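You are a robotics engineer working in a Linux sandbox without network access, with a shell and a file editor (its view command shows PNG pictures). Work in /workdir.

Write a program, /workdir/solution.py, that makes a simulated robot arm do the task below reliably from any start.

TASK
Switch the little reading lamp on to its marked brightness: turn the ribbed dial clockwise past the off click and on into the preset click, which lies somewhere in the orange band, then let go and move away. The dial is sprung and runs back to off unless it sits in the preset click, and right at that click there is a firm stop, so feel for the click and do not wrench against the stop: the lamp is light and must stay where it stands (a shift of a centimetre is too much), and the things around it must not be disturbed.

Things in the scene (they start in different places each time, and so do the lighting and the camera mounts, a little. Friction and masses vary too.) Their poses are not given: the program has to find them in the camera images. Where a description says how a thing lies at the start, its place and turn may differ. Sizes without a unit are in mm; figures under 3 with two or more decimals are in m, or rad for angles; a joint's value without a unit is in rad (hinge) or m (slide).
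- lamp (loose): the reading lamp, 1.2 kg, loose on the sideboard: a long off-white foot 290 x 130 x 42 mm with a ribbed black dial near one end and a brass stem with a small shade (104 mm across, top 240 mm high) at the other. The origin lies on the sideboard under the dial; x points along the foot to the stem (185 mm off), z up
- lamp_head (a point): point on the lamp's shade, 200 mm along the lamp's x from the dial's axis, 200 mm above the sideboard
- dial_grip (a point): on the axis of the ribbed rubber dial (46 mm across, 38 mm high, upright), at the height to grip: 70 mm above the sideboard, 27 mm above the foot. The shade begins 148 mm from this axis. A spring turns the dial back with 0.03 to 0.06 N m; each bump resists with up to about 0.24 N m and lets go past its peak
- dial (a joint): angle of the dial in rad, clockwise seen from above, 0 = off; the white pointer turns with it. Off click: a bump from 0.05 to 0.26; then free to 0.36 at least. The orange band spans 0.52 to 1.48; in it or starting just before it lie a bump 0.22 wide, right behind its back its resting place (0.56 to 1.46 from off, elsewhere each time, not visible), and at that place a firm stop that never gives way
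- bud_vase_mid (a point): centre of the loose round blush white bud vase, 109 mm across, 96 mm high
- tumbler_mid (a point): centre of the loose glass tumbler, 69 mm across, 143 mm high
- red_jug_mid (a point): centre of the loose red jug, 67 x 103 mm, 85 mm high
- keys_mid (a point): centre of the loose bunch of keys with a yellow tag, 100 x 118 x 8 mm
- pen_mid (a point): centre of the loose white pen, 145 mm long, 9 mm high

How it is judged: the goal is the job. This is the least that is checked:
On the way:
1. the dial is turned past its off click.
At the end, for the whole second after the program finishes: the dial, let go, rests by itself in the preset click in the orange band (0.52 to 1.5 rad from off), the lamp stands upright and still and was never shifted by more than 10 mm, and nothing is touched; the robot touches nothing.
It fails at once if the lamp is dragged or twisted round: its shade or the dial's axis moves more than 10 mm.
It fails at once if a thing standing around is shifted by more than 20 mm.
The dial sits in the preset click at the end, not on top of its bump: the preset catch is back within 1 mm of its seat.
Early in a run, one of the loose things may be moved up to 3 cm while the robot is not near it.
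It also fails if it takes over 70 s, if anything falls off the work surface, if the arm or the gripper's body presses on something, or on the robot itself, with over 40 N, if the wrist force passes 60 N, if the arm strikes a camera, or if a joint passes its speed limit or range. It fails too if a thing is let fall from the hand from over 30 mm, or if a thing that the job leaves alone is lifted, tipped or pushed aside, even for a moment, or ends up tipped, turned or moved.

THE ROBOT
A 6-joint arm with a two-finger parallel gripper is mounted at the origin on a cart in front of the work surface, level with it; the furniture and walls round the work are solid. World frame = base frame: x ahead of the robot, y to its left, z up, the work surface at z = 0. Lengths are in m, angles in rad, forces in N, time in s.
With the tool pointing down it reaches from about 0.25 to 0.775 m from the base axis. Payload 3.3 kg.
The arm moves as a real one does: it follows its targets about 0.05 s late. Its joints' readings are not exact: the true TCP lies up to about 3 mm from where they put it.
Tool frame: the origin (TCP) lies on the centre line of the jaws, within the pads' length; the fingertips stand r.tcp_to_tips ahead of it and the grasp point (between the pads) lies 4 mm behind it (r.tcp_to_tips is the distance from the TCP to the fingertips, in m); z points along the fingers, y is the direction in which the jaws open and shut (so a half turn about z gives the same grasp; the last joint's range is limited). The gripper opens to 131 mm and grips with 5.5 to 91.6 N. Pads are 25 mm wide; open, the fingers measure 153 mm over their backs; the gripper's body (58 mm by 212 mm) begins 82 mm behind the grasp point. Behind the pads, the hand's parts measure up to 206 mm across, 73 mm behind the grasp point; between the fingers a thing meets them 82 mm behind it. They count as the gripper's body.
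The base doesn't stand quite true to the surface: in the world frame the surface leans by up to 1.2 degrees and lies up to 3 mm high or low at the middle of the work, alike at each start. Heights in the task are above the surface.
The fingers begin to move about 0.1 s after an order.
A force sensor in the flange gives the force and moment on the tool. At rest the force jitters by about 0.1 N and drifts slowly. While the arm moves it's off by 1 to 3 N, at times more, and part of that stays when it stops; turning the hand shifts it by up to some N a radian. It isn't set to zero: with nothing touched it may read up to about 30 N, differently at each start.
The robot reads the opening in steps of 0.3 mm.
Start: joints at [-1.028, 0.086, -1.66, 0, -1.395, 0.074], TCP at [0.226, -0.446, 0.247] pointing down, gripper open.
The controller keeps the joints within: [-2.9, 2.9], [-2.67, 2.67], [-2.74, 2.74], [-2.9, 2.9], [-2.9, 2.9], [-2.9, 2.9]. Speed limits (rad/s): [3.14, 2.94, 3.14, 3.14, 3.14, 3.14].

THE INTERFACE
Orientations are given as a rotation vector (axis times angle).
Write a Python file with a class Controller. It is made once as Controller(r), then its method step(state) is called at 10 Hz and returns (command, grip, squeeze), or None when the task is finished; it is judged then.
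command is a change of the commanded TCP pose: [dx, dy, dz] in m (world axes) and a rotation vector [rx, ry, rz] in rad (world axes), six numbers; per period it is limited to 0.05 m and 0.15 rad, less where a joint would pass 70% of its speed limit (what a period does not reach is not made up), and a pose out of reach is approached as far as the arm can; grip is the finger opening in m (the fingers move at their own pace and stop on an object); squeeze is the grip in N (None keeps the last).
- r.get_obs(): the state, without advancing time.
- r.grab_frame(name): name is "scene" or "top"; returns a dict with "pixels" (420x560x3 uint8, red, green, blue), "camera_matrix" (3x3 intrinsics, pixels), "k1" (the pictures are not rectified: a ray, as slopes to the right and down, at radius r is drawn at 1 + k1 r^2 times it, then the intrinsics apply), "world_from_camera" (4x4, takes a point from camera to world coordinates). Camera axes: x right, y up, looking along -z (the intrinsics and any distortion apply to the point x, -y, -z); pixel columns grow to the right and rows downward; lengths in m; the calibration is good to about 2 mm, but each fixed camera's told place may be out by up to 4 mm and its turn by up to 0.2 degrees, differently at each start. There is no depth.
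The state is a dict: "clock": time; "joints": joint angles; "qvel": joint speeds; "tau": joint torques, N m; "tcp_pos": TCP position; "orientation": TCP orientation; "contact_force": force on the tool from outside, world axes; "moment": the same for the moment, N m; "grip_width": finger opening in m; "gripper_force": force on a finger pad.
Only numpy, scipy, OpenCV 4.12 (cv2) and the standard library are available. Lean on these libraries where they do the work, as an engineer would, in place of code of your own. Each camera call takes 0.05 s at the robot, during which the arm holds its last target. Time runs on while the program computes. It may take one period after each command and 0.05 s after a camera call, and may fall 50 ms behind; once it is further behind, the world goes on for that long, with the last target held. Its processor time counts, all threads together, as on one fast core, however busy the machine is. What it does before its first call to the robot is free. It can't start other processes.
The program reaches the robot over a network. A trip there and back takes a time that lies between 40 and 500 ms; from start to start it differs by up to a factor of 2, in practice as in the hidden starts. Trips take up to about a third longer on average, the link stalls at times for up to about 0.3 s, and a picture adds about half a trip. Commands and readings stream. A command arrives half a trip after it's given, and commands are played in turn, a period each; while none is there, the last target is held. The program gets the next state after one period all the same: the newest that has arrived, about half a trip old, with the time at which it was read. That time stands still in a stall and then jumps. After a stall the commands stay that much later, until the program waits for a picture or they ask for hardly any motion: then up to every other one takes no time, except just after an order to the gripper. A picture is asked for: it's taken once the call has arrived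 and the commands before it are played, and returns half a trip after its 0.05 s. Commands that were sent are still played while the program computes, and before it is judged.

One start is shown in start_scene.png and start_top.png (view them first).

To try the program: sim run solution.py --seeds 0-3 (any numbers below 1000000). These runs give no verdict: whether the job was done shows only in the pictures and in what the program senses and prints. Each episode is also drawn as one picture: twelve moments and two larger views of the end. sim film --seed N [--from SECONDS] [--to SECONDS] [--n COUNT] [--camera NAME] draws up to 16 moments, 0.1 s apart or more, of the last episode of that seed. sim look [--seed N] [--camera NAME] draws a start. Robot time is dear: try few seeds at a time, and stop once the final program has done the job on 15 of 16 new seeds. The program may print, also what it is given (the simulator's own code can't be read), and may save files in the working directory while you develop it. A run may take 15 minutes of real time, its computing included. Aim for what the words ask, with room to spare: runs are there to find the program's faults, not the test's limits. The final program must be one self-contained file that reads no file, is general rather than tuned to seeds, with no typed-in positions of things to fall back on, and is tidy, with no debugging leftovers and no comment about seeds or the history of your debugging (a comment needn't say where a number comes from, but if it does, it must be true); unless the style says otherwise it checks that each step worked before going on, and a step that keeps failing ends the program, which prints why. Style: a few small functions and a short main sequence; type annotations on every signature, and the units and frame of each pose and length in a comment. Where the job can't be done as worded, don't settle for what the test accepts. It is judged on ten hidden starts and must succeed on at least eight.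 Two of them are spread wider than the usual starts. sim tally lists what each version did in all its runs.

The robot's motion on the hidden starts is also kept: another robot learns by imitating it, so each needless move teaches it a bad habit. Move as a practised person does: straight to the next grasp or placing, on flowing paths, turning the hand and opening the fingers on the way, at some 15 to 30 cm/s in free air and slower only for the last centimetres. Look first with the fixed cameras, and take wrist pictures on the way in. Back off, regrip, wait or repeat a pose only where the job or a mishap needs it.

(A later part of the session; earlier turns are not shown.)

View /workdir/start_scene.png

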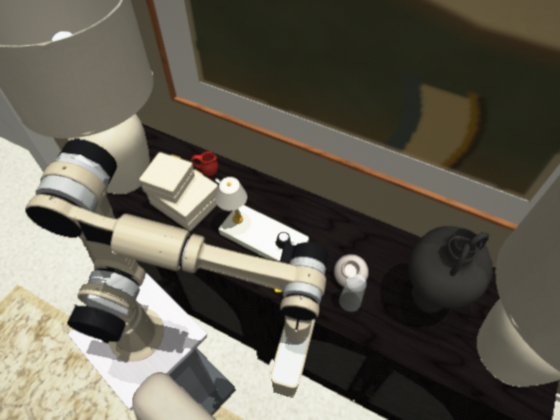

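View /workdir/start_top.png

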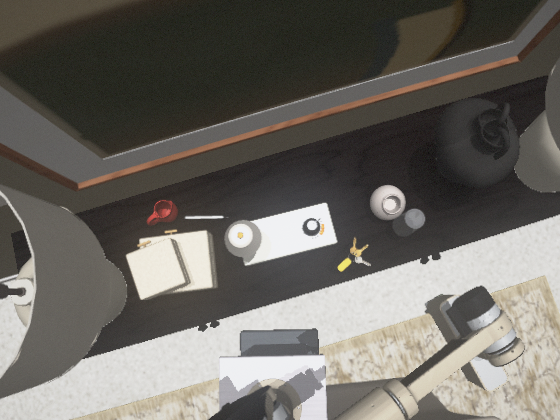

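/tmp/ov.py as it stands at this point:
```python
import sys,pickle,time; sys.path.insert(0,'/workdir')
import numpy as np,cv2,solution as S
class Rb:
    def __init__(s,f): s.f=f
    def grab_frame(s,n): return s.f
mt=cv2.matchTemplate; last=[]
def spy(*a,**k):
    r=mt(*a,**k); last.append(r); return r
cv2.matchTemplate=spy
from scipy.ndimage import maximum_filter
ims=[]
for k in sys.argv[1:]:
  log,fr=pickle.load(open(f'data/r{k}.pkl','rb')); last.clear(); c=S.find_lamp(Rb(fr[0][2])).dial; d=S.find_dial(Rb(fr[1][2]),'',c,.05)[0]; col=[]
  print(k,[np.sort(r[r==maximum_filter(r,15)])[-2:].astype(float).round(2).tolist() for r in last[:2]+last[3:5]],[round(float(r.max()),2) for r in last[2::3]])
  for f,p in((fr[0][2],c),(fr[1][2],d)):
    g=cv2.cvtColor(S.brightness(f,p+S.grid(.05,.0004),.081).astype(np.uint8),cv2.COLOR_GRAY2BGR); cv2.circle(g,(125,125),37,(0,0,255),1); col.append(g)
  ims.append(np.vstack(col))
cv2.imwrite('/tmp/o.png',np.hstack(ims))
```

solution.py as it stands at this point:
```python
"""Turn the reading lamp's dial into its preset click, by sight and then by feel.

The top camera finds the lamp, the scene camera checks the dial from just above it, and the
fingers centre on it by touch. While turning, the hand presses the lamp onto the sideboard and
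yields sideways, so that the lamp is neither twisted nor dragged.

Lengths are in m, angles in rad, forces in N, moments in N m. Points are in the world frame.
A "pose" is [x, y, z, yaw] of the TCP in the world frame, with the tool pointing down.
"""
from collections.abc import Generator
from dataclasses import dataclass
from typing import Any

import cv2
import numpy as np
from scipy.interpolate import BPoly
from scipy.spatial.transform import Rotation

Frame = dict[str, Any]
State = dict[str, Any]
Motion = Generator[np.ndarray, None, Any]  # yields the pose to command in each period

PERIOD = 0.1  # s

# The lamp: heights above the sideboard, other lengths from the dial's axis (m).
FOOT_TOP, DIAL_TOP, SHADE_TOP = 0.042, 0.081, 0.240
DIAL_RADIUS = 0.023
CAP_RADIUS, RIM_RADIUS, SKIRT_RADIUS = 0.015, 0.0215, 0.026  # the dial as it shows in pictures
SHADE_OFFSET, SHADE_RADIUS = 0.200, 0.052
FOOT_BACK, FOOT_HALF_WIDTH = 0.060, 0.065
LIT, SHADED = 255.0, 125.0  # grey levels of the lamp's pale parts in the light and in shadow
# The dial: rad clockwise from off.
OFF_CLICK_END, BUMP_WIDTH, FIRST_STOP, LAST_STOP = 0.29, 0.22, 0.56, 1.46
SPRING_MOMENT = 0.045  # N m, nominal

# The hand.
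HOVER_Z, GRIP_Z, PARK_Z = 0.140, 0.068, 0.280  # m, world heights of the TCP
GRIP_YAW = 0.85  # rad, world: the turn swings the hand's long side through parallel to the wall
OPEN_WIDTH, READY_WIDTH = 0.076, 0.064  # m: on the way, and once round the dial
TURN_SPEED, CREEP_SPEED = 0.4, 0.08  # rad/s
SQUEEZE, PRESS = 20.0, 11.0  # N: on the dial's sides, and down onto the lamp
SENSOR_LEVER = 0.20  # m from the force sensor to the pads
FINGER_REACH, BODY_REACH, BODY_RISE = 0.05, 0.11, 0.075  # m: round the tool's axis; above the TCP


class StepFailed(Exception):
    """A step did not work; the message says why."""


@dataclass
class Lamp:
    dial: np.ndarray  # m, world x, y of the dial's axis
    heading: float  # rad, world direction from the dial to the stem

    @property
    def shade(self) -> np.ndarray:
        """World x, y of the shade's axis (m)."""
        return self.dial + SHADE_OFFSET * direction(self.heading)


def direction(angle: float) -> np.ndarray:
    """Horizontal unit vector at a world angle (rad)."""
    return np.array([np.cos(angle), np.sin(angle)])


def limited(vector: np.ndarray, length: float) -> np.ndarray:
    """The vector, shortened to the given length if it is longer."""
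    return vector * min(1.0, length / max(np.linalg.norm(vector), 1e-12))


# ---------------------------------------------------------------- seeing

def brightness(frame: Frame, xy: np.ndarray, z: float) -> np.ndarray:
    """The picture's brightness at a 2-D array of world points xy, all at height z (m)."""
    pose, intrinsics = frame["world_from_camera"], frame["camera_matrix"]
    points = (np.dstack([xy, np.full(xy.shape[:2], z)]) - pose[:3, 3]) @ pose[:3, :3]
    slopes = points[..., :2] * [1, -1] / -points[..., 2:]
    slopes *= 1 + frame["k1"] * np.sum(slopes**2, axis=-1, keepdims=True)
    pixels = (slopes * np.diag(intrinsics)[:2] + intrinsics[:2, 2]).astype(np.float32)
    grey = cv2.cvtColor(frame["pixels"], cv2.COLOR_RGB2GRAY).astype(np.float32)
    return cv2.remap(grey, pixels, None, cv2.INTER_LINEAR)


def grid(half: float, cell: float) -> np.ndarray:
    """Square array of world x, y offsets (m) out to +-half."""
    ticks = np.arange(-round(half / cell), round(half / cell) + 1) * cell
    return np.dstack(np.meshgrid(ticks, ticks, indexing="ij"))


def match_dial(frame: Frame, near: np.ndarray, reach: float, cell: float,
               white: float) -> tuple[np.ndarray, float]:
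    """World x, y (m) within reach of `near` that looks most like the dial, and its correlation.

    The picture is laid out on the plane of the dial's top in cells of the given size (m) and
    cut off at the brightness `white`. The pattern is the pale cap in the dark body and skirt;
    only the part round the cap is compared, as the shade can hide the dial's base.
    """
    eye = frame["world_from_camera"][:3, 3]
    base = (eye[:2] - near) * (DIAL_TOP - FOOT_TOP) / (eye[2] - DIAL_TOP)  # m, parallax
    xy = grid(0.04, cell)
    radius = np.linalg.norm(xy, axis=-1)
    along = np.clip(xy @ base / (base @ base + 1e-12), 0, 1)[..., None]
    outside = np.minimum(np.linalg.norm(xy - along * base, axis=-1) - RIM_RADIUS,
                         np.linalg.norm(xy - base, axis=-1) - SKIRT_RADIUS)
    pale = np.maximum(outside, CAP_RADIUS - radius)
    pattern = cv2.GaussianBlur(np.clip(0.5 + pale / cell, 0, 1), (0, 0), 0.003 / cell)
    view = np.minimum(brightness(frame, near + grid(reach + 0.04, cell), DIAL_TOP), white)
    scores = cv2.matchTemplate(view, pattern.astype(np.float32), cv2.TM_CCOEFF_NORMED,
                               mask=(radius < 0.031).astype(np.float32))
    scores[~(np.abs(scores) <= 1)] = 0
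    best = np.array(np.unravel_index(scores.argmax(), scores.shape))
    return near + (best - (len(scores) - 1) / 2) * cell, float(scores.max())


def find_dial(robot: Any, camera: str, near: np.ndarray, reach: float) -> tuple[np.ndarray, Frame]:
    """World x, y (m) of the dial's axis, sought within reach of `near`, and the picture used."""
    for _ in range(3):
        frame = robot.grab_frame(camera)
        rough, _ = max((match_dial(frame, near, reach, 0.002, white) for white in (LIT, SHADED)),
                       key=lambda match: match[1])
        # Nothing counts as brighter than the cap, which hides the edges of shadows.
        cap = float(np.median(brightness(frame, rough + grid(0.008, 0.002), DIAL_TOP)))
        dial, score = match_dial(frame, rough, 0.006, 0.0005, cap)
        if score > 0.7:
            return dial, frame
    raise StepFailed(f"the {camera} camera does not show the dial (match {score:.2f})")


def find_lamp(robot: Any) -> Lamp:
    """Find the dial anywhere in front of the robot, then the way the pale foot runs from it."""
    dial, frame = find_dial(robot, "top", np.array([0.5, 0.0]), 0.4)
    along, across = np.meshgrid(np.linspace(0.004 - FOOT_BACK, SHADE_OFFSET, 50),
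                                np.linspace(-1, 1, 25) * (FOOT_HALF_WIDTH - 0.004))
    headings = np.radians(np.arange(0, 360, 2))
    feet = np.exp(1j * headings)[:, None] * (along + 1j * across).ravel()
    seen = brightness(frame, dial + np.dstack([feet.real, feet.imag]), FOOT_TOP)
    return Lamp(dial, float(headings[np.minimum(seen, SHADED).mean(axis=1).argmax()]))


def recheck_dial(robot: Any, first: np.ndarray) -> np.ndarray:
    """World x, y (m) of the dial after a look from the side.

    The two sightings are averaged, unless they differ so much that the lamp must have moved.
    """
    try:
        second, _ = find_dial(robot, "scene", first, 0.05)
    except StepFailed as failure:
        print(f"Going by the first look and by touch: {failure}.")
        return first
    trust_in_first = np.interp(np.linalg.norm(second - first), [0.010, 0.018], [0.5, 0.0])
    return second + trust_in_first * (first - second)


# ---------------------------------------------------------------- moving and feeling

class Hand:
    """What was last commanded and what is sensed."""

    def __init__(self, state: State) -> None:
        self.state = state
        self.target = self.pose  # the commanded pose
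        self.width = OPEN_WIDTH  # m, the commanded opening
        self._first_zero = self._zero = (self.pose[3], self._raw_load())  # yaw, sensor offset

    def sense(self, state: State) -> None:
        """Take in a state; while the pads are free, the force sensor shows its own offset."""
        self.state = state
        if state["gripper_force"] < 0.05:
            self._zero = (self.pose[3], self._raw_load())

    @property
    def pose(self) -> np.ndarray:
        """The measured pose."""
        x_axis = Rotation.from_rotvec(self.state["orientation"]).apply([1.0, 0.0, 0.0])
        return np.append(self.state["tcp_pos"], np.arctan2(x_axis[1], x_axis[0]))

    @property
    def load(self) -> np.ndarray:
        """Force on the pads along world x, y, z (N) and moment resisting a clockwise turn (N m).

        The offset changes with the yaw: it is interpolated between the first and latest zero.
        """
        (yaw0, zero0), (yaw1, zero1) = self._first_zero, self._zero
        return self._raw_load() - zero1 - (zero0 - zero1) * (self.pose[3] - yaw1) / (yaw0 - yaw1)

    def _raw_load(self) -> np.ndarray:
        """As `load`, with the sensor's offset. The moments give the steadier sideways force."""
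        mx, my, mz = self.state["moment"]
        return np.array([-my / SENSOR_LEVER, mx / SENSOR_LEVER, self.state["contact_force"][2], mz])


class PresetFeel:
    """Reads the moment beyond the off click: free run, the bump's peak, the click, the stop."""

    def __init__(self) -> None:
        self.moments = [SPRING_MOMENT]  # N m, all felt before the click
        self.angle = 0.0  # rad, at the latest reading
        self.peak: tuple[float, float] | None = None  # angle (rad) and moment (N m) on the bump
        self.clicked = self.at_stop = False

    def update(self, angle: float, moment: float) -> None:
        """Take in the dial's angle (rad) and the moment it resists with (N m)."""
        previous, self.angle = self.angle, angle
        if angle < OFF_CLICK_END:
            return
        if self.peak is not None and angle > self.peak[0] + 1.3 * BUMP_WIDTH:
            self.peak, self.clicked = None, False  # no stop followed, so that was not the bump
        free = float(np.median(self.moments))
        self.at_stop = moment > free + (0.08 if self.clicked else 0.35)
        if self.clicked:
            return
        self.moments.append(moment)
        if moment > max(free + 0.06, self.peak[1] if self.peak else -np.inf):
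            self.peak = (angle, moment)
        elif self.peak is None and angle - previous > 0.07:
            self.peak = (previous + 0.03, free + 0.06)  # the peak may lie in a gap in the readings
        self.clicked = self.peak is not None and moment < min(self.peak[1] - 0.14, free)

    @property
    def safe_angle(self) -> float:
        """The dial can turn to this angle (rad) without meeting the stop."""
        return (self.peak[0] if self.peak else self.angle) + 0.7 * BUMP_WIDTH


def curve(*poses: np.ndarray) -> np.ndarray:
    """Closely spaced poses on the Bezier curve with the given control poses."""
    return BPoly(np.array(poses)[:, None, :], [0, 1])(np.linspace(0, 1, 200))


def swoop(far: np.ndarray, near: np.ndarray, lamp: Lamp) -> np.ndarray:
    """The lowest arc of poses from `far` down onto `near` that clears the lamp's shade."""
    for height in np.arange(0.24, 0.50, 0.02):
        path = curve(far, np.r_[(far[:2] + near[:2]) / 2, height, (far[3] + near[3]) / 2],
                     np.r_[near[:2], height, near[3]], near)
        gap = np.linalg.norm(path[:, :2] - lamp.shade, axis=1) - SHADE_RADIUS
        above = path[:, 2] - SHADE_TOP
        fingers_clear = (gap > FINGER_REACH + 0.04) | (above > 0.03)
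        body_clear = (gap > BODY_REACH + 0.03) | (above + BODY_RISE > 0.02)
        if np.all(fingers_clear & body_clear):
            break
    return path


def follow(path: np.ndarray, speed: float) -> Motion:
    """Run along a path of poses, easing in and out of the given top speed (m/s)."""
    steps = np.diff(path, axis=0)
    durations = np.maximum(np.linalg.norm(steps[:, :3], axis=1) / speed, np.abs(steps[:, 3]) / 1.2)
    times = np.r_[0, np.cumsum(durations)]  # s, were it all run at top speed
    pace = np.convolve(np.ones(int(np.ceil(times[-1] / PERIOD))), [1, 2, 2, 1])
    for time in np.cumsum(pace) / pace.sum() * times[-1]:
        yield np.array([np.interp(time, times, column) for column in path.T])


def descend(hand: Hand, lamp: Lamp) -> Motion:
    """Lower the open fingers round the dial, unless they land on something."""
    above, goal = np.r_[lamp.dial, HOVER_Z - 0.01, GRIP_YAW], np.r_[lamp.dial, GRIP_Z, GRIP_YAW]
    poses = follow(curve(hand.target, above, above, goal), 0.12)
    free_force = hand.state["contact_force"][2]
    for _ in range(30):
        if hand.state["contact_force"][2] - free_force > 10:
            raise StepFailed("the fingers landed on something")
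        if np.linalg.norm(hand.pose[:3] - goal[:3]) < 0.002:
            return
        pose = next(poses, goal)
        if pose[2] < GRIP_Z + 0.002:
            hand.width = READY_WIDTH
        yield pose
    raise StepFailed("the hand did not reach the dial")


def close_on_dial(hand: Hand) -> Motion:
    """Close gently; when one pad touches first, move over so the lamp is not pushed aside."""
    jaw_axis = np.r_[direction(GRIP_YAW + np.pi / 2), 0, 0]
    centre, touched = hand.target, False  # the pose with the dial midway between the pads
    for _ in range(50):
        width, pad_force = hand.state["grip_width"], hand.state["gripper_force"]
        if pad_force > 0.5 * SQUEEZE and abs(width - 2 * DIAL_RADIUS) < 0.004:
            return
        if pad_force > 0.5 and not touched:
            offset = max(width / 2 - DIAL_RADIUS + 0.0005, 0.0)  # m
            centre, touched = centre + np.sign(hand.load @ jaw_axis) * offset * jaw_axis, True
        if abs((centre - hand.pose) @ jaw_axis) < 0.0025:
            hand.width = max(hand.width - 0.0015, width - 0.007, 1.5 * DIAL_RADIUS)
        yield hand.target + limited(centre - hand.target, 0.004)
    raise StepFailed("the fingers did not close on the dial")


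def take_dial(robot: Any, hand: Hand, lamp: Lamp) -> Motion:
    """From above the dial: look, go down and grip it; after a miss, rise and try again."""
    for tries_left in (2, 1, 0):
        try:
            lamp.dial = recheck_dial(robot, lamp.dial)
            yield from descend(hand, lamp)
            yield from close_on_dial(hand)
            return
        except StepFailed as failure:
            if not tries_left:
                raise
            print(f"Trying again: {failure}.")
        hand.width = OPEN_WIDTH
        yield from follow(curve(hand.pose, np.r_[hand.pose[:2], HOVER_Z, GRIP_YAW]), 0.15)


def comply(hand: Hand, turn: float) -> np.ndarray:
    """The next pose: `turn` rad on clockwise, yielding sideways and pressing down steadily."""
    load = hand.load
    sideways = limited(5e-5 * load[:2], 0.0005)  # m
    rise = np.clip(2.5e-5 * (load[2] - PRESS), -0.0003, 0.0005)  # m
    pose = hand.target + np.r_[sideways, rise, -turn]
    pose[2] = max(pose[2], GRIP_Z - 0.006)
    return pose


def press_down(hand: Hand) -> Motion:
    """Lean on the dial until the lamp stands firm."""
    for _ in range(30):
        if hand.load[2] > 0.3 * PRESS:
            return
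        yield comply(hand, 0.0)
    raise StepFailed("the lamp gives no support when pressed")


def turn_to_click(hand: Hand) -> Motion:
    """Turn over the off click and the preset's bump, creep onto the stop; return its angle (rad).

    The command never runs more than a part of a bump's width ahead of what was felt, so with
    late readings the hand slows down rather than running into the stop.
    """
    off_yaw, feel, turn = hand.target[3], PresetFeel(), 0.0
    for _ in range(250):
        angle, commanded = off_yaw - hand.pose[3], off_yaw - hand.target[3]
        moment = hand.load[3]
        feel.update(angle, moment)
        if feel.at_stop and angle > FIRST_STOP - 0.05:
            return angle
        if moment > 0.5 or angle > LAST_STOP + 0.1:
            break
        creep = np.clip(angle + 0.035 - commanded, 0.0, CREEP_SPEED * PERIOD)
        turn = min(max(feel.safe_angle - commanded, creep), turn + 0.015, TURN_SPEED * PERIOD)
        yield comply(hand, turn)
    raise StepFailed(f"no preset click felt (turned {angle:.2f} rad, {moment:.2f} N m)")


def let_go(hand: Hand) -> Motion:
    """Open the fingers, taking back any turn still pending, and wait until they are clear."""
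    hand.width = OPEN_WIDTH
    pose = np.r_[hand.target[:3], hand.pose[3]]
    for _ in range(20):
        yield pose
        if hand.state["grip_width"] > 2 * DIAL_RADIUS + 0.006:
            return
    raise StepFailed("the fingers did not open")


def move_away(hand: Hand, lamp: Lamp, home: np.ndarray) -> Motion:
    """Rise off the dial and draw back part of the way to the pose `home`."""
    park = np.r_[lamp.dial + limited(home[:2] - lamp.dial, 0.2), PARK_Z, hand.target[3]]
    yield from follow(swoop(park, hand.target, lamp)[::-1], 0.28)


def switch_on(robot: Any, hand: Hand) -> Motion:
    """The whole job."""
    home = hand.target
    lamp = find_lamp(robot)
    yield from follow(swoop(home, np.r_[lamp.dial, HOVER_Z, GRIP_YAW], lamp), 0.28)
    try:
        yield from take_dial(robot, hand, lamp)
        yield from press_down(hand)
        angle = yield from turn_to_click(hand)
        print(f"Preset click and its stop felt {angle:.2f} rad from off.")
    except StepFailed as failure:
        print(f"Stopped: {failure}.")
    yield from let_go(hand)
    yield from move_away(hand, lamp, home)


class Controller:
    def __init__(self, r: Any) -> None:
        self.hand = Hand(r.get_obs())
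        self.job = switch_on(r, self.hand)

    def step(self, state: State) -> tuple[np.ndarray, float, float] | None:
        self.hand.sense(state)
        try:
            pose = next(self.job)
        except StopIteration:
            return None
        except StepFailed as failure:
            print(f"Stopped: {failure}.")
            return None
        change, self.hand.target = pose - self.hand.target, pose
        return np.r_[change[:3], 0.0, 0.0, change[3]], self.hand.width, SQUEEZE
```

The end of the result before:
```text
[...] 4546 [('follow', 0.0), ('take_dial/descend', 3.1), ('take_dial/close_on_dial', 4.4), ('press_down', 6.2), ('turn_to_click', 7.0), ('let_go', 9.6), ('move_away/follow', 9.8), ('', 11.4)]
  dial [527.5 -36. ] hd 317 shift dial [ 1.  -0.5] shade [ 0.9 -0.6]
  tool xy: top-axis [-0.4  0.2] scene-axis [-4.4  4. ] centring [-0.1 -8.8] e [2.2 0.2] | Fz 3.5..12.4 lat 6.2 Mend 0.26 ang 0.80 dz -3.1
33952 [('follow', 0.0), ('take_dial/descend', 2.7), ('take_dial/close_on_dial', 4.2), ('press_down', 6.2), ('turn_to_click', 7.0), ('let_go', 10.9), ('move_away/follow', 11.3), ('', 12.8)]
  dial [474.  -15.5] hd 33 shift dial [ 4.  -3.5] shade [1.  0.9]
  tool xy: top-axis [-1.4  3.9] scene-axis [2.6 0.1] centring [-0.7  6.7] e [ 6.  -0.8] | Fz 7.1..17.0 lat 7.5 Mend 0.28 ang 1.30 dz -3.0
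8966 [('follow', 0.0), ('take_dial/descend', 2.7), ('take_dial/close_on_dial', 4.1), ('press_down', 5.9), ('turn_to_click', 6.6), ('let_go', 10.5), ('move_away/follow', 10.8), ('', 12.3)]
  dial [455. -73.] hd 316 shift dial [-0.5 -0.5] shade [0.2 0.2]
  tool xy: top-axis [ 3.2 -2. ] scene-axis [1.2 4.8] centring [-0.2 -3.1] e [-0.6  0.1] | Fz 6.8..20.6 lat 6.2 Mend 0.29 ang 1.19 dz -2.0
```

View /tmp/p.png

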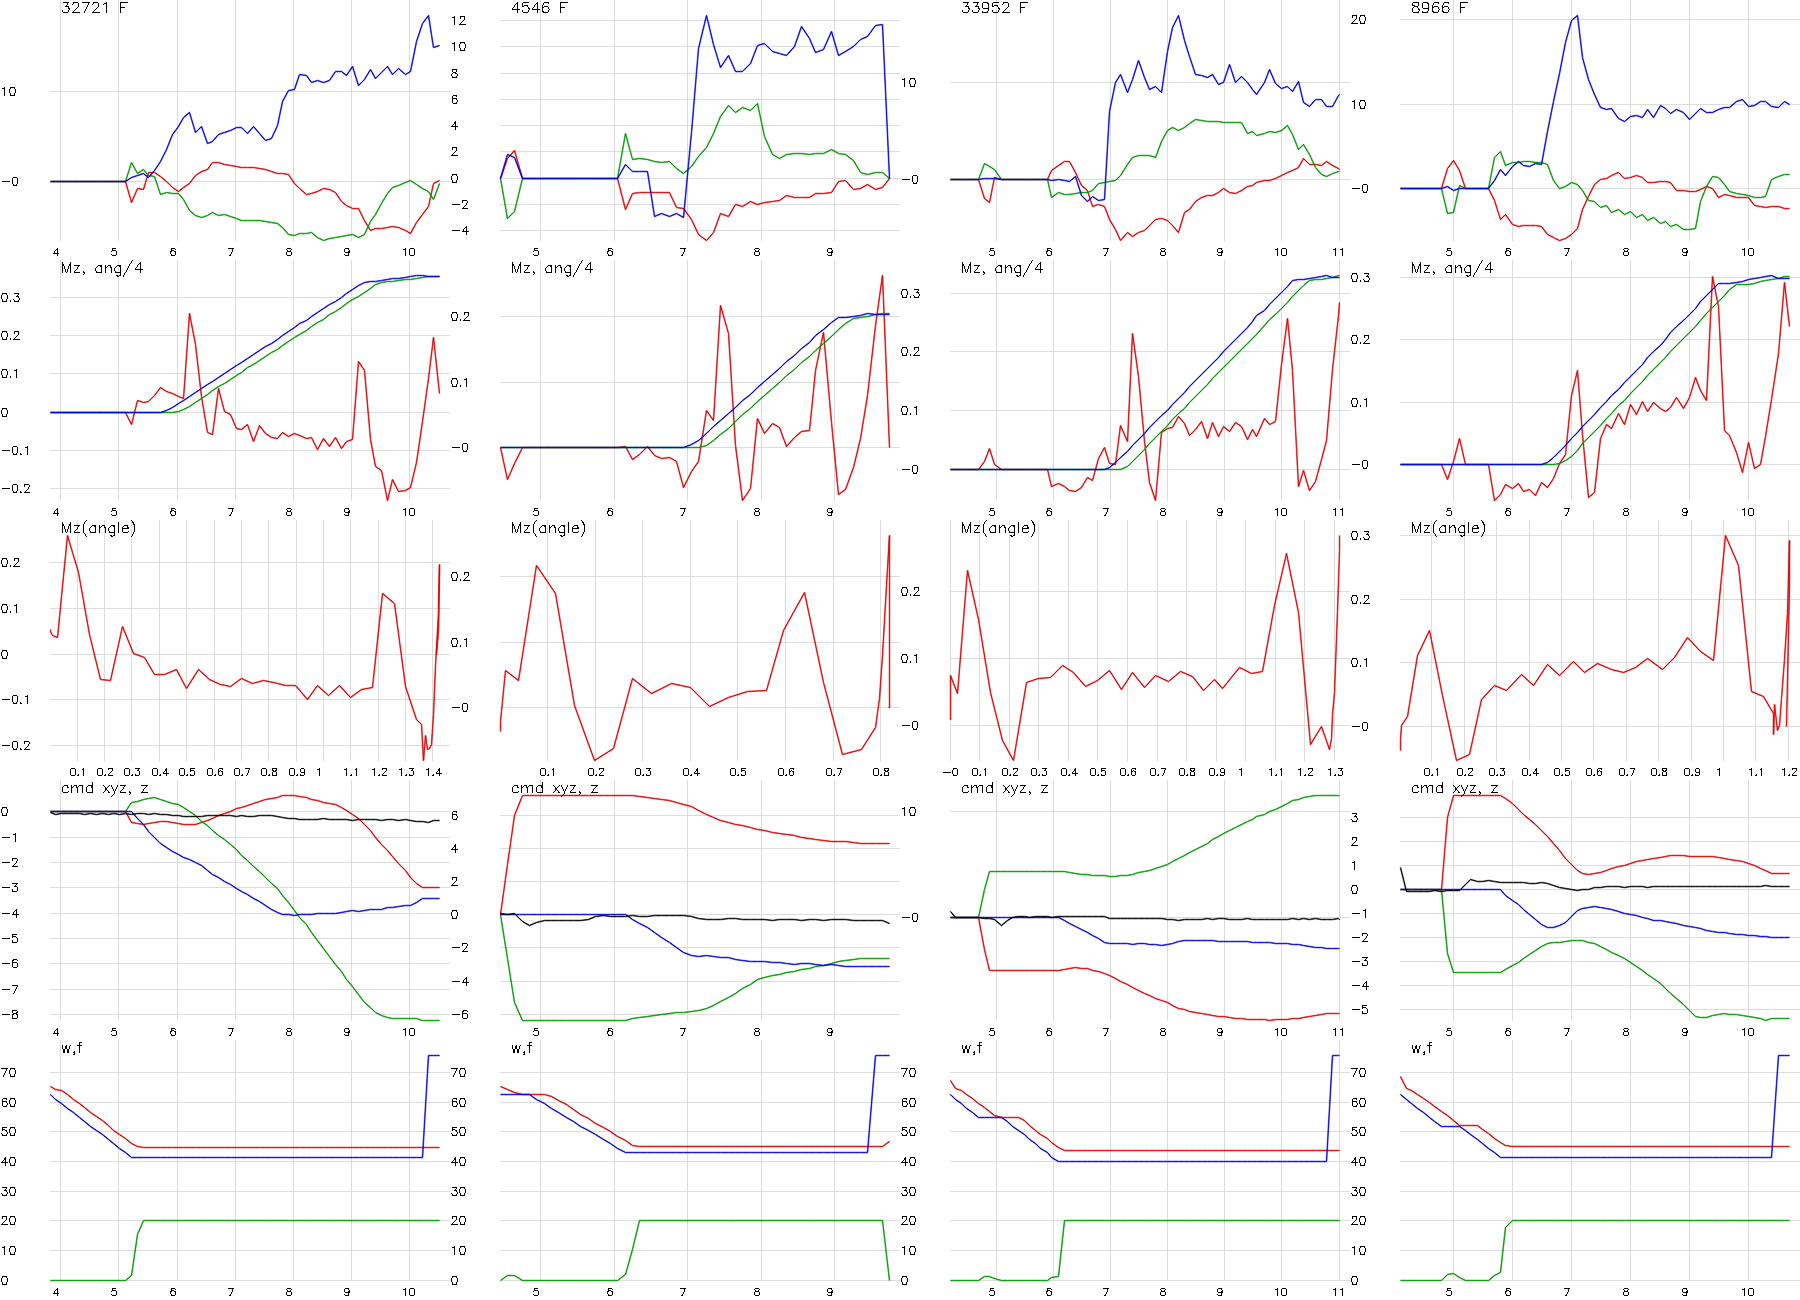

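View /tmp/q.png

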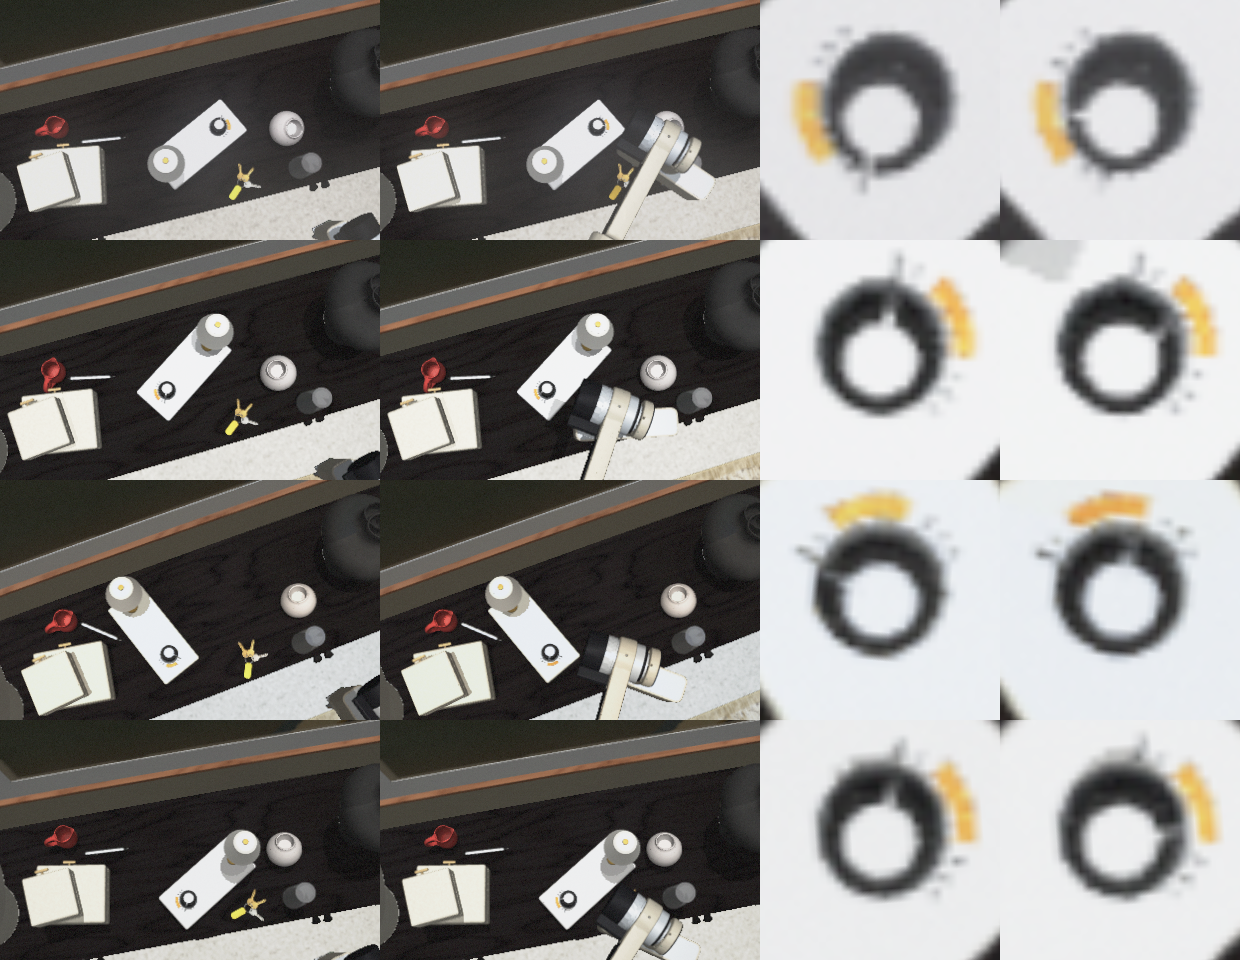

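```bash
cd /workdir; python3 - <<'E'
s=open('solution.py').read()
s=s.replace("self.moments = [SPRING_MOMENT]  # N m, all felt before the click","self.moments = deque([SPRING_MOMENT], maxlen=9)  # N m, the latest before the click")
s=s.replace("from collections.abc","from collections import deque\nfrom collections.abc")
s=s.replace("limited(5e-5 * load[:2], 0.0005)","limited(7e-5 * load[:2], 0.0006)")
s=s.replace("free = float(np.median(self.moments))\n","free = float(np.median(self.moments))  # N m, of the dial running free\n")
s=s.replace('"""Open the fingers, taking back any turn still pending, and wait until they are clear."""','"""Open the fingers, taking back any turn still pending, and wait until they are off."""')
open('solution.py','w').write(s)
E
python3 /tmp/m.py; awk 'length>100' solution.py; cat solution.py
(cat solution.py dbg_tail.py; cat <<'E'

_d=descend; _n=[0]
def descend(hand,lamp):
    yield from _d(hand,lamp); _n[0]+=1
    if _n[0]==1: raise StepFailed('injected miss')
E
) > stress.py; sim run stress.py --seeds 10 | tee -a data/runs.txt; python3 /tmp/r.py $(grep LOG data/runs.txt | tail -1 | awk '{print $2}'); sim film --seed 10 --from 0 --to 0 --n 1 --camera top
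```

```text
0 ok 1.0 stop moment pct [0.39 0.52 0.57 0.68] time [3.7 6.5 7.9]
1 ok 1.0 stop moment pct [0.42 0.55 0.64 1.51] time [4.3 7.7 8.2]
"""Turn the reading lamp's dial into its preset click, by sight and then by feel.

The top camera finds the lamp, the scene camera checks the dial from just above it, and the
fingers centre on it by touch. While turning, the hand presses the lamp onto the sideboard and
yields sideways, so that the lamp is neither twisted nor dragged.

Lengths are in m, angles in rad, forces in N, moments in N m. Points are in the world frame.
A "pose" is [x, y, z, yaw] of the TCP in the world frame, with the tool pointing down.
"""
from collections import deque
from collections.abc import Generator
from dataclasses import dataclass
from typing import Any

import cv2
import numpy as np
from scipy.interpolate import BPoly
from scipy.spatial.transform import Rotation

Frame = dict[str, Any]
State = dict[str, Any]
Motion = Generator[np.ndarray, None, Any]  # yields the pose to command in each period

PERIOD = 0.1  # s

# The lamp: heights above the sideboard, other lengths from the dial's axis (m).
FOOT_TOP, DIAL_TOP, SHADE_TOP = 0.042, 0.081, 0.240
DIAL_RADIUS = 0.023
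CAP_RADIUS, RIM_RADIUS, SKIRT_RADIUS = 0.015, 0.0215, 0.026  # the dial as it shows in pictures
SHADE_OFFSET, SHADE_RADIUS = 0.200, 0.052
FOOT_BACK, FOOT_HALF_WIDTH = 0.060, 0.065
LIT, SHADED = 255.0, 125.0  # grey levels of the lamp's pale parts in the light and in shadow
# The dial: rad clockwise from off.
OFF_CLICK_END, BUMP_WIDTH, FIRST_STOP, LAST_STOP = 0.29, 0.22, 0.56, 1.46
SPRING_MOMENT = 0.045  # N m, nominal

# The hand.
HOVER_Z, GRIP_Z, PARK_Z = 0.140, 0.068, 0.280  # m, world heights of the TCP
GRIP_YAW = 0.85  # rad, world: the turn swings the hand's long side through parallel to the wall
OPEN_WIDTH, READY_WIDTH = 0.076, 0.064  # m: on the way, and once round the dial
TURN_SPEED, CREEP_SPEED = 0.4, 0.08  # rad/s
SQUEEZE, PRESS = 20.0, 11.0  # N: on the dial's sides, and down onto the lamp
SENSOR_LEVER = 0.20  # m from the force sensor to the pads
FINGER_REACH, BODY_REACH, BODY_RISE = 0.05, 0.11, 0.075  # m: round the tool's axis; above the TCP


class StepFailed(Exception):
    """A step did not work; the message says why."""


@dataclass
class Lamp:
    dial: np.ndarray  # m, world x, y of the dial's axis
    heading: float  # rad, world direction from the dial to the stem

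    @property
    def shade(self) -> np.ndarray:
        """World x, y of the shade's axis (m)."""
        return self.dial + SHADE_OFFSET * direction(self.heading)


def direction(angle: float) -> np.ndarray:
    """Horizontal unit vector at a world angle (rad)."""
    return np.array([np.cos(angle), np.sin(angle)])


def limited(vector: np.ndarray, length: float) -> np.ndarray:
    """The vector, shortened to the given length if it is longer."""
    return vector * min(1.0, length / max(np.linalg.norm(vector), 1e-12))


# ---------------------------------------------------------------- seeing

def brightness(frame: Frame, xy: np.ndarray, z: float) -> np.ndarray:
    """The picture's brightness at a 2-D array of world points xy, all at height z (m)."""
    pose, intrinsics = frame["world_from_camera"], frame["camera_matrix"]
    points = (np.dstack([xy, np.full(xy.shape[:2], z)]) - pose[:3, 3]) @ pose[:3, :3]
    slopes = points[..., :2] * [1, -1] / -points[..., 2:]
    slopes *= 1 + frame["k1"] * np.sum(slopes**2, axis=-1, keepdims=True)
    pixels = (slopes * np.diag(intrinsics)[:2] + intrinsics[:2, 2]).astype(np.float32)
    grey = cv2.cvtColor(frame["pixels"], cv2.COLOR_RGB2GRAY).astype(np.float32)
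    return cv2.remap(grey, pixels, None, cv2.INTER_LINEAR)


def grid(half: float, cell: float) -> np.ndarray:
    """Square array of world x, y offsets (m) out to +-half."""
    ticks = np.arange(-round(half / cell), round(half / cell) + 1) * cell
    return np.dstack(np.meshgrid(ticks, ticks, indexing="ij"))


def match_dial(frame: Frame, near: np.ndarray, reach: float, cell: float,
               white: float) -> tuple[np.ndarray, float]:
    """World x, y (m) within reach of `near` that looks most like the dial, and its correlation.

    The picture is laid out on the plane of the dial's top in cells of the given size (m) and
    cut off at the brightness `white`. The pattern is the pale cap in the dark body and skirt;
    only the part round the cap is compared, as the shade can hide the dial's base.
    """
    eye = frame["world_from_camera"][:3, 3]
    base = (eye[:2] - near) * (DIAL_TOP - FOOT_TOP) / (eye[2] - DIAL_TOP)  # m, parallax
    xy = grid(0.04, cell)
    radius = np.linalg.norm(xy, axis=-1)
    along = np.clip(xy @ base / (base @ base + 1e-12), 0, 1)[..., None]
    outside = np.minimum(np.linalg.norm(xy - along * base, axis=-1) - RIM_RADIUS,
                         np.linalg.norm(xy - base, axis=-1) - SKIRT_RADIUS)
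    pale = np.maximum(outside, CAP_RADIUS - radius)
    pattern = cv2.GaussianBlur(np.clip(0.5 + pale / cell, 0, 1), (0, 0), 0.003 / cell)
    view = np.minimum(brightness(frame, near + grid(reach + 0.04, cell), DIAL_TOP), white)
    scores = cv2.matchTemplate(view, pattern.astype(np.float32), cv2.TM_CCOEFF_NORMED,
                               mask=(radius < 0.031).astype(np.float32))
    scores[~(np.abs(scores) <= 1)] = 0
    best = np.array(np.unravel_index(scores.argmax(), scores.shape))
    return near + (best - (len(scores) - 1) / 2) * cell, float(scores.max())


def find_dial(robot: Any, camera: str, near: np.ndarray, reach: float) -> tuple[np.ndarray, Frame]:
    """World x, y (m) of the dial's axis, sought within reach of `near`, and the picture used."""
    for _ in range(3):
        frame = robot.grab_frame(camera)
        rough, _ = max((match_dial(frame, near, reach, 0.002, white) for white in (LIT, SHADED)),
                       key=lambda match: match[1])
        # Nothing counts as brighter than the cap, which hides the edges of shadows.
        cap = float(np.median(brightness(frame, rough + grid(0.008, 0.002), DIAL_TOP)))
        dial, score = match_dial(frame, rough, 0.006, 0.0005, cap)
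        if score > 0.7:
            return dial, frame
    raise StepFailed(f"the {camera} camera does not show the dial (match {score:.2f})")


def find_lamp(robot: Any) -> Lamp:
    """Find the dial anywhere in front of the robot, then the way the pale foot runs from it."""
    dial, frame = find_dial(robot, "top", np.array([0.5, 0.0]), 0.4)
    along, across = np.meshgrid(np.linspace(0.004 - FOOT_BACK, SHADE_OFFSET, 50),
                                np.linspace(-1, 1, 25) * (FOOT_HALF_WIDTH - 0.004))
    headings = np.radians(np.arange(0, 360, 2))
    feet = np.exp(1j * headings)[:, None] * (along + 1j * across).ravel()
    seen = brightness(frame, dial + np.dstack([feet.real, feet.imag]), FOOT_TOP)
    return Lamp(dial, float(headings[np.minimum(seen, SHADED).mean(axis=1).argmax()]))


def recheck_dial(robot: Any, first: np.ndarray) -> np.ndarray:
    """World x, y (m) of the dial after a look from the side.

    The two sightings are averaged, unless they differ so much that the lamp must have moved.
    """
    try:
        second, _ = find_dial(robot, "scene", first, 0.05)
    except StepFailed as failure:
        print(f"Going by the first look and by touch: {failure}.")
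        return first
    trust_in_first = np.interp(np.linalg.norm(second - first), [0.010, 0.018], [0.5, 0.0])
    return second + trust_in_first * (first - second)


# ---------------------------------------------------------------- moving and feeling

class Hand:
    """What was last commanded and what is sensed."""

    def __init__(self, state: State) -> None:
        self.state = state
        self.target = self.pose  # the commanded pose
        self.width = OPEN_WIDTH  # m, the commanded opening
        self._first_zero = self._zero = (self.pose[3], self._raw_load())  # yaw, sensor offset

    def sense(self, state: State) -> None:
        """Take in a state; while the pads are free, the force sensor shows its own offset."""
        self.state = state
        if state["gripper_force"] < 0.05:
            self._zero = (self.pose[3], self._raw_load())

    @property
    def pose(self) -> np.ndarray:
        """The measured pose."""
        x_axis = Rotation.from_rotvec(self.state["orientation"]).apply([1.0, 0.0, 0.0])
        return np.append(self.state["tcp_pos"], np.arctan2(x_axis[1], x_axis[0]))

    @property
    def load(self) -> np.ndarray:
        """Force on the pads along world x, y, z (N) and moment resisting a clockwise turn (N m).

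        The offset changes with the yaw: it is interpolated between the first and latest zero.
        """
        (yaw0, zero0), (yaw1, zero1) = self._first_zero, self._zero
        return self._raw_load() - zero1 - (zero0 - zero1) * (self.pose[3] - yaw1) / (yaw0 - yaw1)

    def _raw_load(self) -> np.ndarray:
        """As `load`, with the sensor's offset. The moments give the steadier sideways force."""
        mx, my, mz = self.state["moment"]
        return np.array([-my / SENSOR_LEVER, mx / SENSOR_LEVER, self.state["contact_force"][2], mz])


class PresetFeel:
    """Reads the moment beyond the off click: free run, the bump's peak, the click, the stop."""

    def __init__(self) -> None:
        self.moments = deque([SPRING_MOMENT], maxlen=9)  # N m, the latest before the click
        self.angle = 0.0  # rad, at the latest reading
        self.peak: tuple[float, float] | None = None  # angle (rad) and moment (N m) on the bump
        self.clicked = self.at_stop = False

    def update(self, angle: float, moment: float) -> None:
        """Take in the dial's angle (rad) and the moment it resists with (N m)."""
        previous, self.angle = self.angle, angle
        if angle < OFF_CLICK_END:
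            return
        if self.peak is not None and angle > self.peak[0] + 1.3 * BUMP_WIDTH:
            self.peak, self.clicked = None, False  # no stop followed, so that was not the bump
        free = float(np.median(self.moments))  # N m, of the dial running free
        self.at_stop = moment > free + (0.08 if self.clicked else 0.35)
        if self.clicked:
            return
        self.moments.append(moment)
        if moment > max(free + 0.06, self.peak[1] if self.peak else -np.inf):
            self.peak = (angle, moment)
        elif self.peak is None and angle - previous > 0.07:
            self.peak = (previous + 0.03, free + 0.06)  # the peak may lie in a gap in the readings
        self.clicked = self.peak is not None and moment < min(self.peak[1] - 0.14, free)

    @property
    def safe_angle(self) -> float:
        """The dial can turn to this angle (rad) without meeting the stop."""
        return (self.peak[0] if self.peak else self.angle) + 0.7 * BUMP_WIDTH


def curve(*poses: np.ndarray) -> np.ndarray:
    """Closely spaced poses on the Bezier curve with the given control poses."""
    return BPoly(np.array(poses)[:, None, :], [0, 1])(np.linspace(0, 1, 200))


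def swoop(far: np.ndarray, near: np.ndarray, lamp: Lamp) -> np.ndarray:
    """The lowest arc of poses from `far` down onto `near` that clears the lamp's shade."""
    for height in np.arange(0.24, 0.50, 0.02):
        path = curve(far, np.r_[(far[:2] + near[:2]) / 2, height, (far[3] + near[3]) / 2],
                     np.r_[near[:2], height, near[3]], near)
        gap = np.linalg.norm(path[:, :2] - lamp.shade, axis=1) - SHADE_RADIUS
        above = path[:, 2] - SHADE_TOP
        fingers_clear = (gap > FINGER_REACH + 0.04) | (above > 0.03)
        body_clear = (gap > BODY_REACH + 0.03) | (above + BODY_RISE > 0.02)
        if np.all(fingers_clear & body_clear):
            break
    return path


def follow(path: np.ndarray, speed: float) -> Motion:
    """Run along a path of poses, easing in and out of the given top speed (m/s)."""
    steps = np.diff(path, axis=0)
    durations = np.maximum(np.linalg.norm(steps[:, :3], axis=1) / speed, np.abs(steps[:, 3]) / 1.2)
    times = np.r_[0, np.cumsum(durations)]  # s, were it all run at top speed
    pace = np.convolve(np.ones(int(np.ceil(times[-1] / PERIOD))), [1, 2, 2, 1])
    for time in np.cumsum(pace) / pace.sum() * times[-1]:
        yield np.array([np.interp(time, times, column) for column in path.T])


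def descend(hand: Hand, lamp: Lamp) -> Motion:
    """Lower the open fingers round the dial, unless they land on something."""
    above, goal = np.r_[lamp.dial, HOVER_Z - 0.01, GRIP_YAW], np.r_[lamp.dial, GRIP_Z, GRIP_YAW]
    poses = follow(curve(hand.target, above, above, goal), 0.12)
    free_force = hand.state["contact_force"][2]
    for _ in range(30):
        if hand.state["contact_force"][2] - free_force > 10:
            raise StepFailed("the fingers landed on something")
        if np.linalg.norm(hand.pose[:3] - goal[:3]) < 0.002:
            return
        pose = next(poses, goal)
        if pose[2] < GRIP_Z + 0.002:
            hand.width = READY_WIDTH
        yield pose
    raise StepFailed("the hand did not reach the dial")


def close_on_dial(hand: Hand) -> Motion:
    """Close gently; when one pad touches first, move over so the lamp is not pushed aside."""
    jaw_axis = np.r_[direction(GRIP_YAW + np.pi / 2), 0, 0]
    centre, touched = hand.target, False  # the pose with the dial midway between the pads
    for _ in range(50):
        width, pad_force = hand.state["grip_width"], hand.state["gripper_force"]
        if pad_force > 0.5 * SQUEEZE and abs(width - 2 * DIAL_RADIUS) < 0.004:
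            return
        if pad_force > 0.5 and not touched:
            offset = max(width / 2 - DIAL_RADIUS + 0.0005, 0.0)  # m
            centre, touched = centre + np.sign(hand.load @ jaw_axis) * offset * jaw_axis, True
        if abs((centre - hand.pose) @ jaw_axis) < 0.0025:
            hand.width = max(hand.width - 0.0015, width - 0.007, 1.5 * DIAL_RADIUS)
        yield hand.target + limited(centre - hand.target, 0.004)
    raise StepFailed("the fingers did not close on the dial")


def take_dial(robot: Any, hand: Hand, lamp: Lamp) -> Motion:
    """From above the dial: look, go down and grip it; after a miss, rise and try again."""
    for tries_left in (2, 1, 0):
        try:
            lamp.dial = recheck_dial(robot, lamp.dial)
            yield from descend(hand, lamp)
            yield from close_on_dial(hand)
            return
        except StepFailed as failure:
            if not tries_left:
                raise
            print(f"Trying again: {failure}.")
        hand.width = OPEN_WIDTH
        yield from follow(curve(hand.pose, np.r_[hand.pose[:2], HOVER_Z, GRIP_YAW]), 0.15)


def comply(hand: Hand, turn: float) -> np.ndarray:
    """The next pose: `turn` rad on clockwise, yielding sideways and pressing down steadily."""
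    load = hand.load
    sideways = limited(7e-5 * load[:2], 0.0006)  # m
    rise = np.clip(2.5e-5 * (load[2] - PRESS), -0.0003, 0.0005)  # m
    pose = hand.target + np.r_[sideways, rise, -turn]
    pose[2] = max(pose[2], GRIP_Z - 0.006)
    return pose


def press_down(hand: Hand) -> Motion:
    """Lean on the dial until the lamp stands firm."""
    for _ in range(30):
        if hand.load[2] > 0.3 * PRESS:
            return
        yield comply(hand, 0.0)
    raise StepFailed("the lamp gives no support when pressed")


def turn_to_click(hand: Hand) -> Motion:
    """Turn over the off click and the preset's bump, creep onto the stop; return its angle (rad).

    The command never runs more than a part of a bump's width ahead of what was felt, so with
    late readings the hand slows down rather than running into the stop.
    """
    off_yaw, feel, turn = hand.target[3], PresetFeel(), 0.0
    for _ in range(250):
        angle, commanded = off_yaw - hand.pose[3], off_yaw - hand.target[3]
        moment = hand.load[3]
        feel.update(angle, moment)
        if feel.at_stop and angle > FIRST_STOP - 0.05:
            return angle
        if moment > 0.5 or angle > LAST_STOP + 0.1:
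            break
        creep = np.clip(angle + 0.035 - commanded, 0.0, CREEP_SPEED * PERIOD)
        turn = min(max(feel.safe_angle - commanded, creep), turn + 0.015, TURN_SPEED * PERIOD)
        yield comply(hand, turn)
    raise StepFailed(f"no preset click felt (turned {angle:.2f} rad, {moment:.2f} N m)")


def let_go(hand: Hand) -> Motion:
    """Open the fingers, taking back any turn still pending, and wait until they are off."""
    hand.width = OPEN_WIDTH
    pose = np.r_[hand.target[:3], hand.pose[3]]
    for _ in range(20):
        yield pose
        if hand.state["grip_width"] > 2 * DIAL_RADIUS + 0.006:
            return
    raise StepFailed("the fingers did not open")


def move_away(hand: Hand, lamp: Lamp, home: np.ndarray) -> Motion:
    """Rise off the dial and draw back part of the way to the pose `home`."""
    park = np.r_[lamp.dial + limited(home[:2] - lamp.dial, 0.2), PARK_Z, hand.target[3]]
    yield from follow(swoop(park, hand.target, lamp)[::-1], 0.28)


def switch_on(robot: Any, hand: Hand) -> Motion:
    """The whole job."""
    home = hand.target
    lamp = find_lamp(robot)
    yield from follow(swoop(home, np.r_[lamp.dial, HOVER_Z, GRIP_YAW], lamp), 0.28)
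    try:
        yield from take_dial(robot, hand, lamp)
        yield from press_down(hand)
        angle = yield from turn_to_click(hand)
        print(f"Preset click and its stop felt {angle:.2f} rad from off.")
    except StepFailed as failure:
        print(f"Stopped: {failure}.")
    yield from let_go(hand)
    yield from move_away(hand, lamp, home)


class Controller:
    def __init__(self, r: Any) -> None:
        self.hand = Hand(r.get_obs())
        self.job = switch_on(r, self.hand)

    def step(self, state: State) -> tuple[np.ndarray, float, float] | None:
        self.hand.sense(state)
        try:
            pose = next(self.job)
        except StopIteration:
            return None
        except StepFailed as failure:
            print(f"Stopped: {failure}.")
            return None
        change, self.hand.target = pose - self.hand.target, pose
        return np.r_[change[:3], 0.0, 0.0, change[3]], self.hand.width, SQUEEZE
seed 10: ran (17.49 s, 0.21 s of it while the program computed)
  peaks (forces smoothed over 0.04 s; joint_speed as a share of its limit): {'wrist_N': 26.72, 'joint_speed': 0.22}
  printed:
    Trying again: injected miss.
    Preset click and its stop felt 1.04 rad from off.
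    LOG 71144
seed 10 drawn, picture: /workdir/pics/film_15_10.png
1 run
71144 [('follow', 0.0), ('take_dial/descend/descend', 3.3), ('take_dial/follow', 4.7), ('take_dial/close_on_dial', 7.0), ('press_down', 8.5), ('turn_to_click', 9.6), ('let_go', 13.1), ('move_away/follow', 13.5), ('', 15.5)]
  dial [631.  -7.] hd 225 shift dial [1. 0.] shade [ 1.1 -0.1]
  tool xy: top-axis [-0.1  2.2] scene-axis [0.5 1.4] centring [-0.3  0.3] e [-0.8  0. ] | Fz 5.6..27.1 lat 6.8 Mend 0.23 ang 1.02 dz -1.2
picture: /workdir/pics/part_0_10.png
```

```bash
cd /workdir; sed -i 's/GRIP_Z - 0.006)/GRIP_Z - 0.009)/; s/np.array(\[0.5, 0.0\]), 0.4)/np.array([0.5, 0.0]), 0.45)/; s/    scores\[~(np.abs(scores) <= 1)\] = 0/&  # undefined where the picture is blank/' solution.py
python3 - <<'E'
import numpy as np, solution as S
home=np.array([0.226,-0.446,0.247,-1.1])
for d in ((0.64,0.06),(0.62,-0.22),(0.46,-0.07)):
    o=[]
    for h in range(165,300,12):
        L=S.Lamp(np.array(d),np.radians(h)); a=S.swoop(home,np.r_[d,.14,.85],L)
        park=np.r_[L.dial+S.limited(home[:2]-L.dial,.2),.28,0]; b=S.swoop(park,np.r_[L.dial+0.004*S.direction(L.heading),.066,0],L)
        o.append('%d:%.2f/%.2f'%(h,a[:,2].max(),b[:,2].max()))
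    print(d,*o)
E
python3 /tmp/ov.py $(grep LOG data/runs.txt | awk '{print $2}'); python3 -c "
import cv2; print(cv2.imread('pics/part_0_10.png').shape)"
```

View /workdir/pics/film_15_10.png

```text
(0.64, 0.06) 165:0.25/0.30 177:0.27/0.33 189:0.31/0.35 201:0.32/0.37 213:0.32/0.38 225:0.34/0.38 237:0.34/0.38 249:0.32/0.38 261:0.32/0.37 273:0.31/0.35 285:0.27/0.33 297:0.25/0.30
(0.62, -0.22) 165:0.28/0.35 177:0.31/0.37 189:0.31/0.38 201:0.31/0.38 213:0.31/0.38 225:0.31/0.38 237:0.31/0.37 249:0.29/0.35 261:0.25/0.34 273:0.25/0.31 285:0.25/0.28 297:0.25/0.28
(0.46, -0.07) 165:0.25/0.28 177:0.25/0.31 189:0.25/0.34 201:0.29/0.37 213:0.31/0.38 225:0.31/0.38 237:0.31/0.38 249:0.31/0.38 261:0.31/0.38 273:0.29/0.37 285:0.27/0.34 297:0.25/0.31
64714 [[0.61, 0.88], [0.56, 0.81], [0.33, 0.81], [0.0, 0.9]] [0.96, 0.92]
86831 [[0.59, 0.89], [0.56, 0.8], [0.7, 0.82], [0.17, 0.9]] [0.97, 0.9]
35584 [[0.6, 0.96], [0.57, 0.87], [0.25, 0.95], [0.0, 0.82]] [0.96, 0.95]
89780 [[0.59, 0.94], [0.56, 0.78], [0.35, 0.92], [0.62, 0.94]] [0.96, 0.93]
4293 [[0.6, 0.9], [0.59, 0.81], [0.22, 0.84], [0.27, 0.87]] [0.97, 0.88]
46144 [[0.62, 0.94], [0.59, 0.85], [0.48, 0.95], [0.48, 0.89]] [0.97, 0.96]
32721 [[0.62, 0.9], [0.58, 0.79], [0.57, 0.88], [0.32, 0.85]] [0.97, 0.86]
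4546 [[0.58, 0.95], [0.55, 0.82], [0.69, 0.83], [0.36, 0.86]] [0.97, 0.88]
33952 [[0.62, 0.97], [0.58, 0.84], [0.58, 0.96], [0.47, 0.94]] [0.98, 0.97]
8966 [[0.62, 0.96], [0.6, 0.85], [0.56, 0.89], [0.0, 0.87]] [0.97, 0.93]
71144 [[0.61, 0.91], [0.58, 0.82], [0.35, 0.89], [0.35, 0.9]] [0.95, 0.91]
(450, 1200, 3)
```

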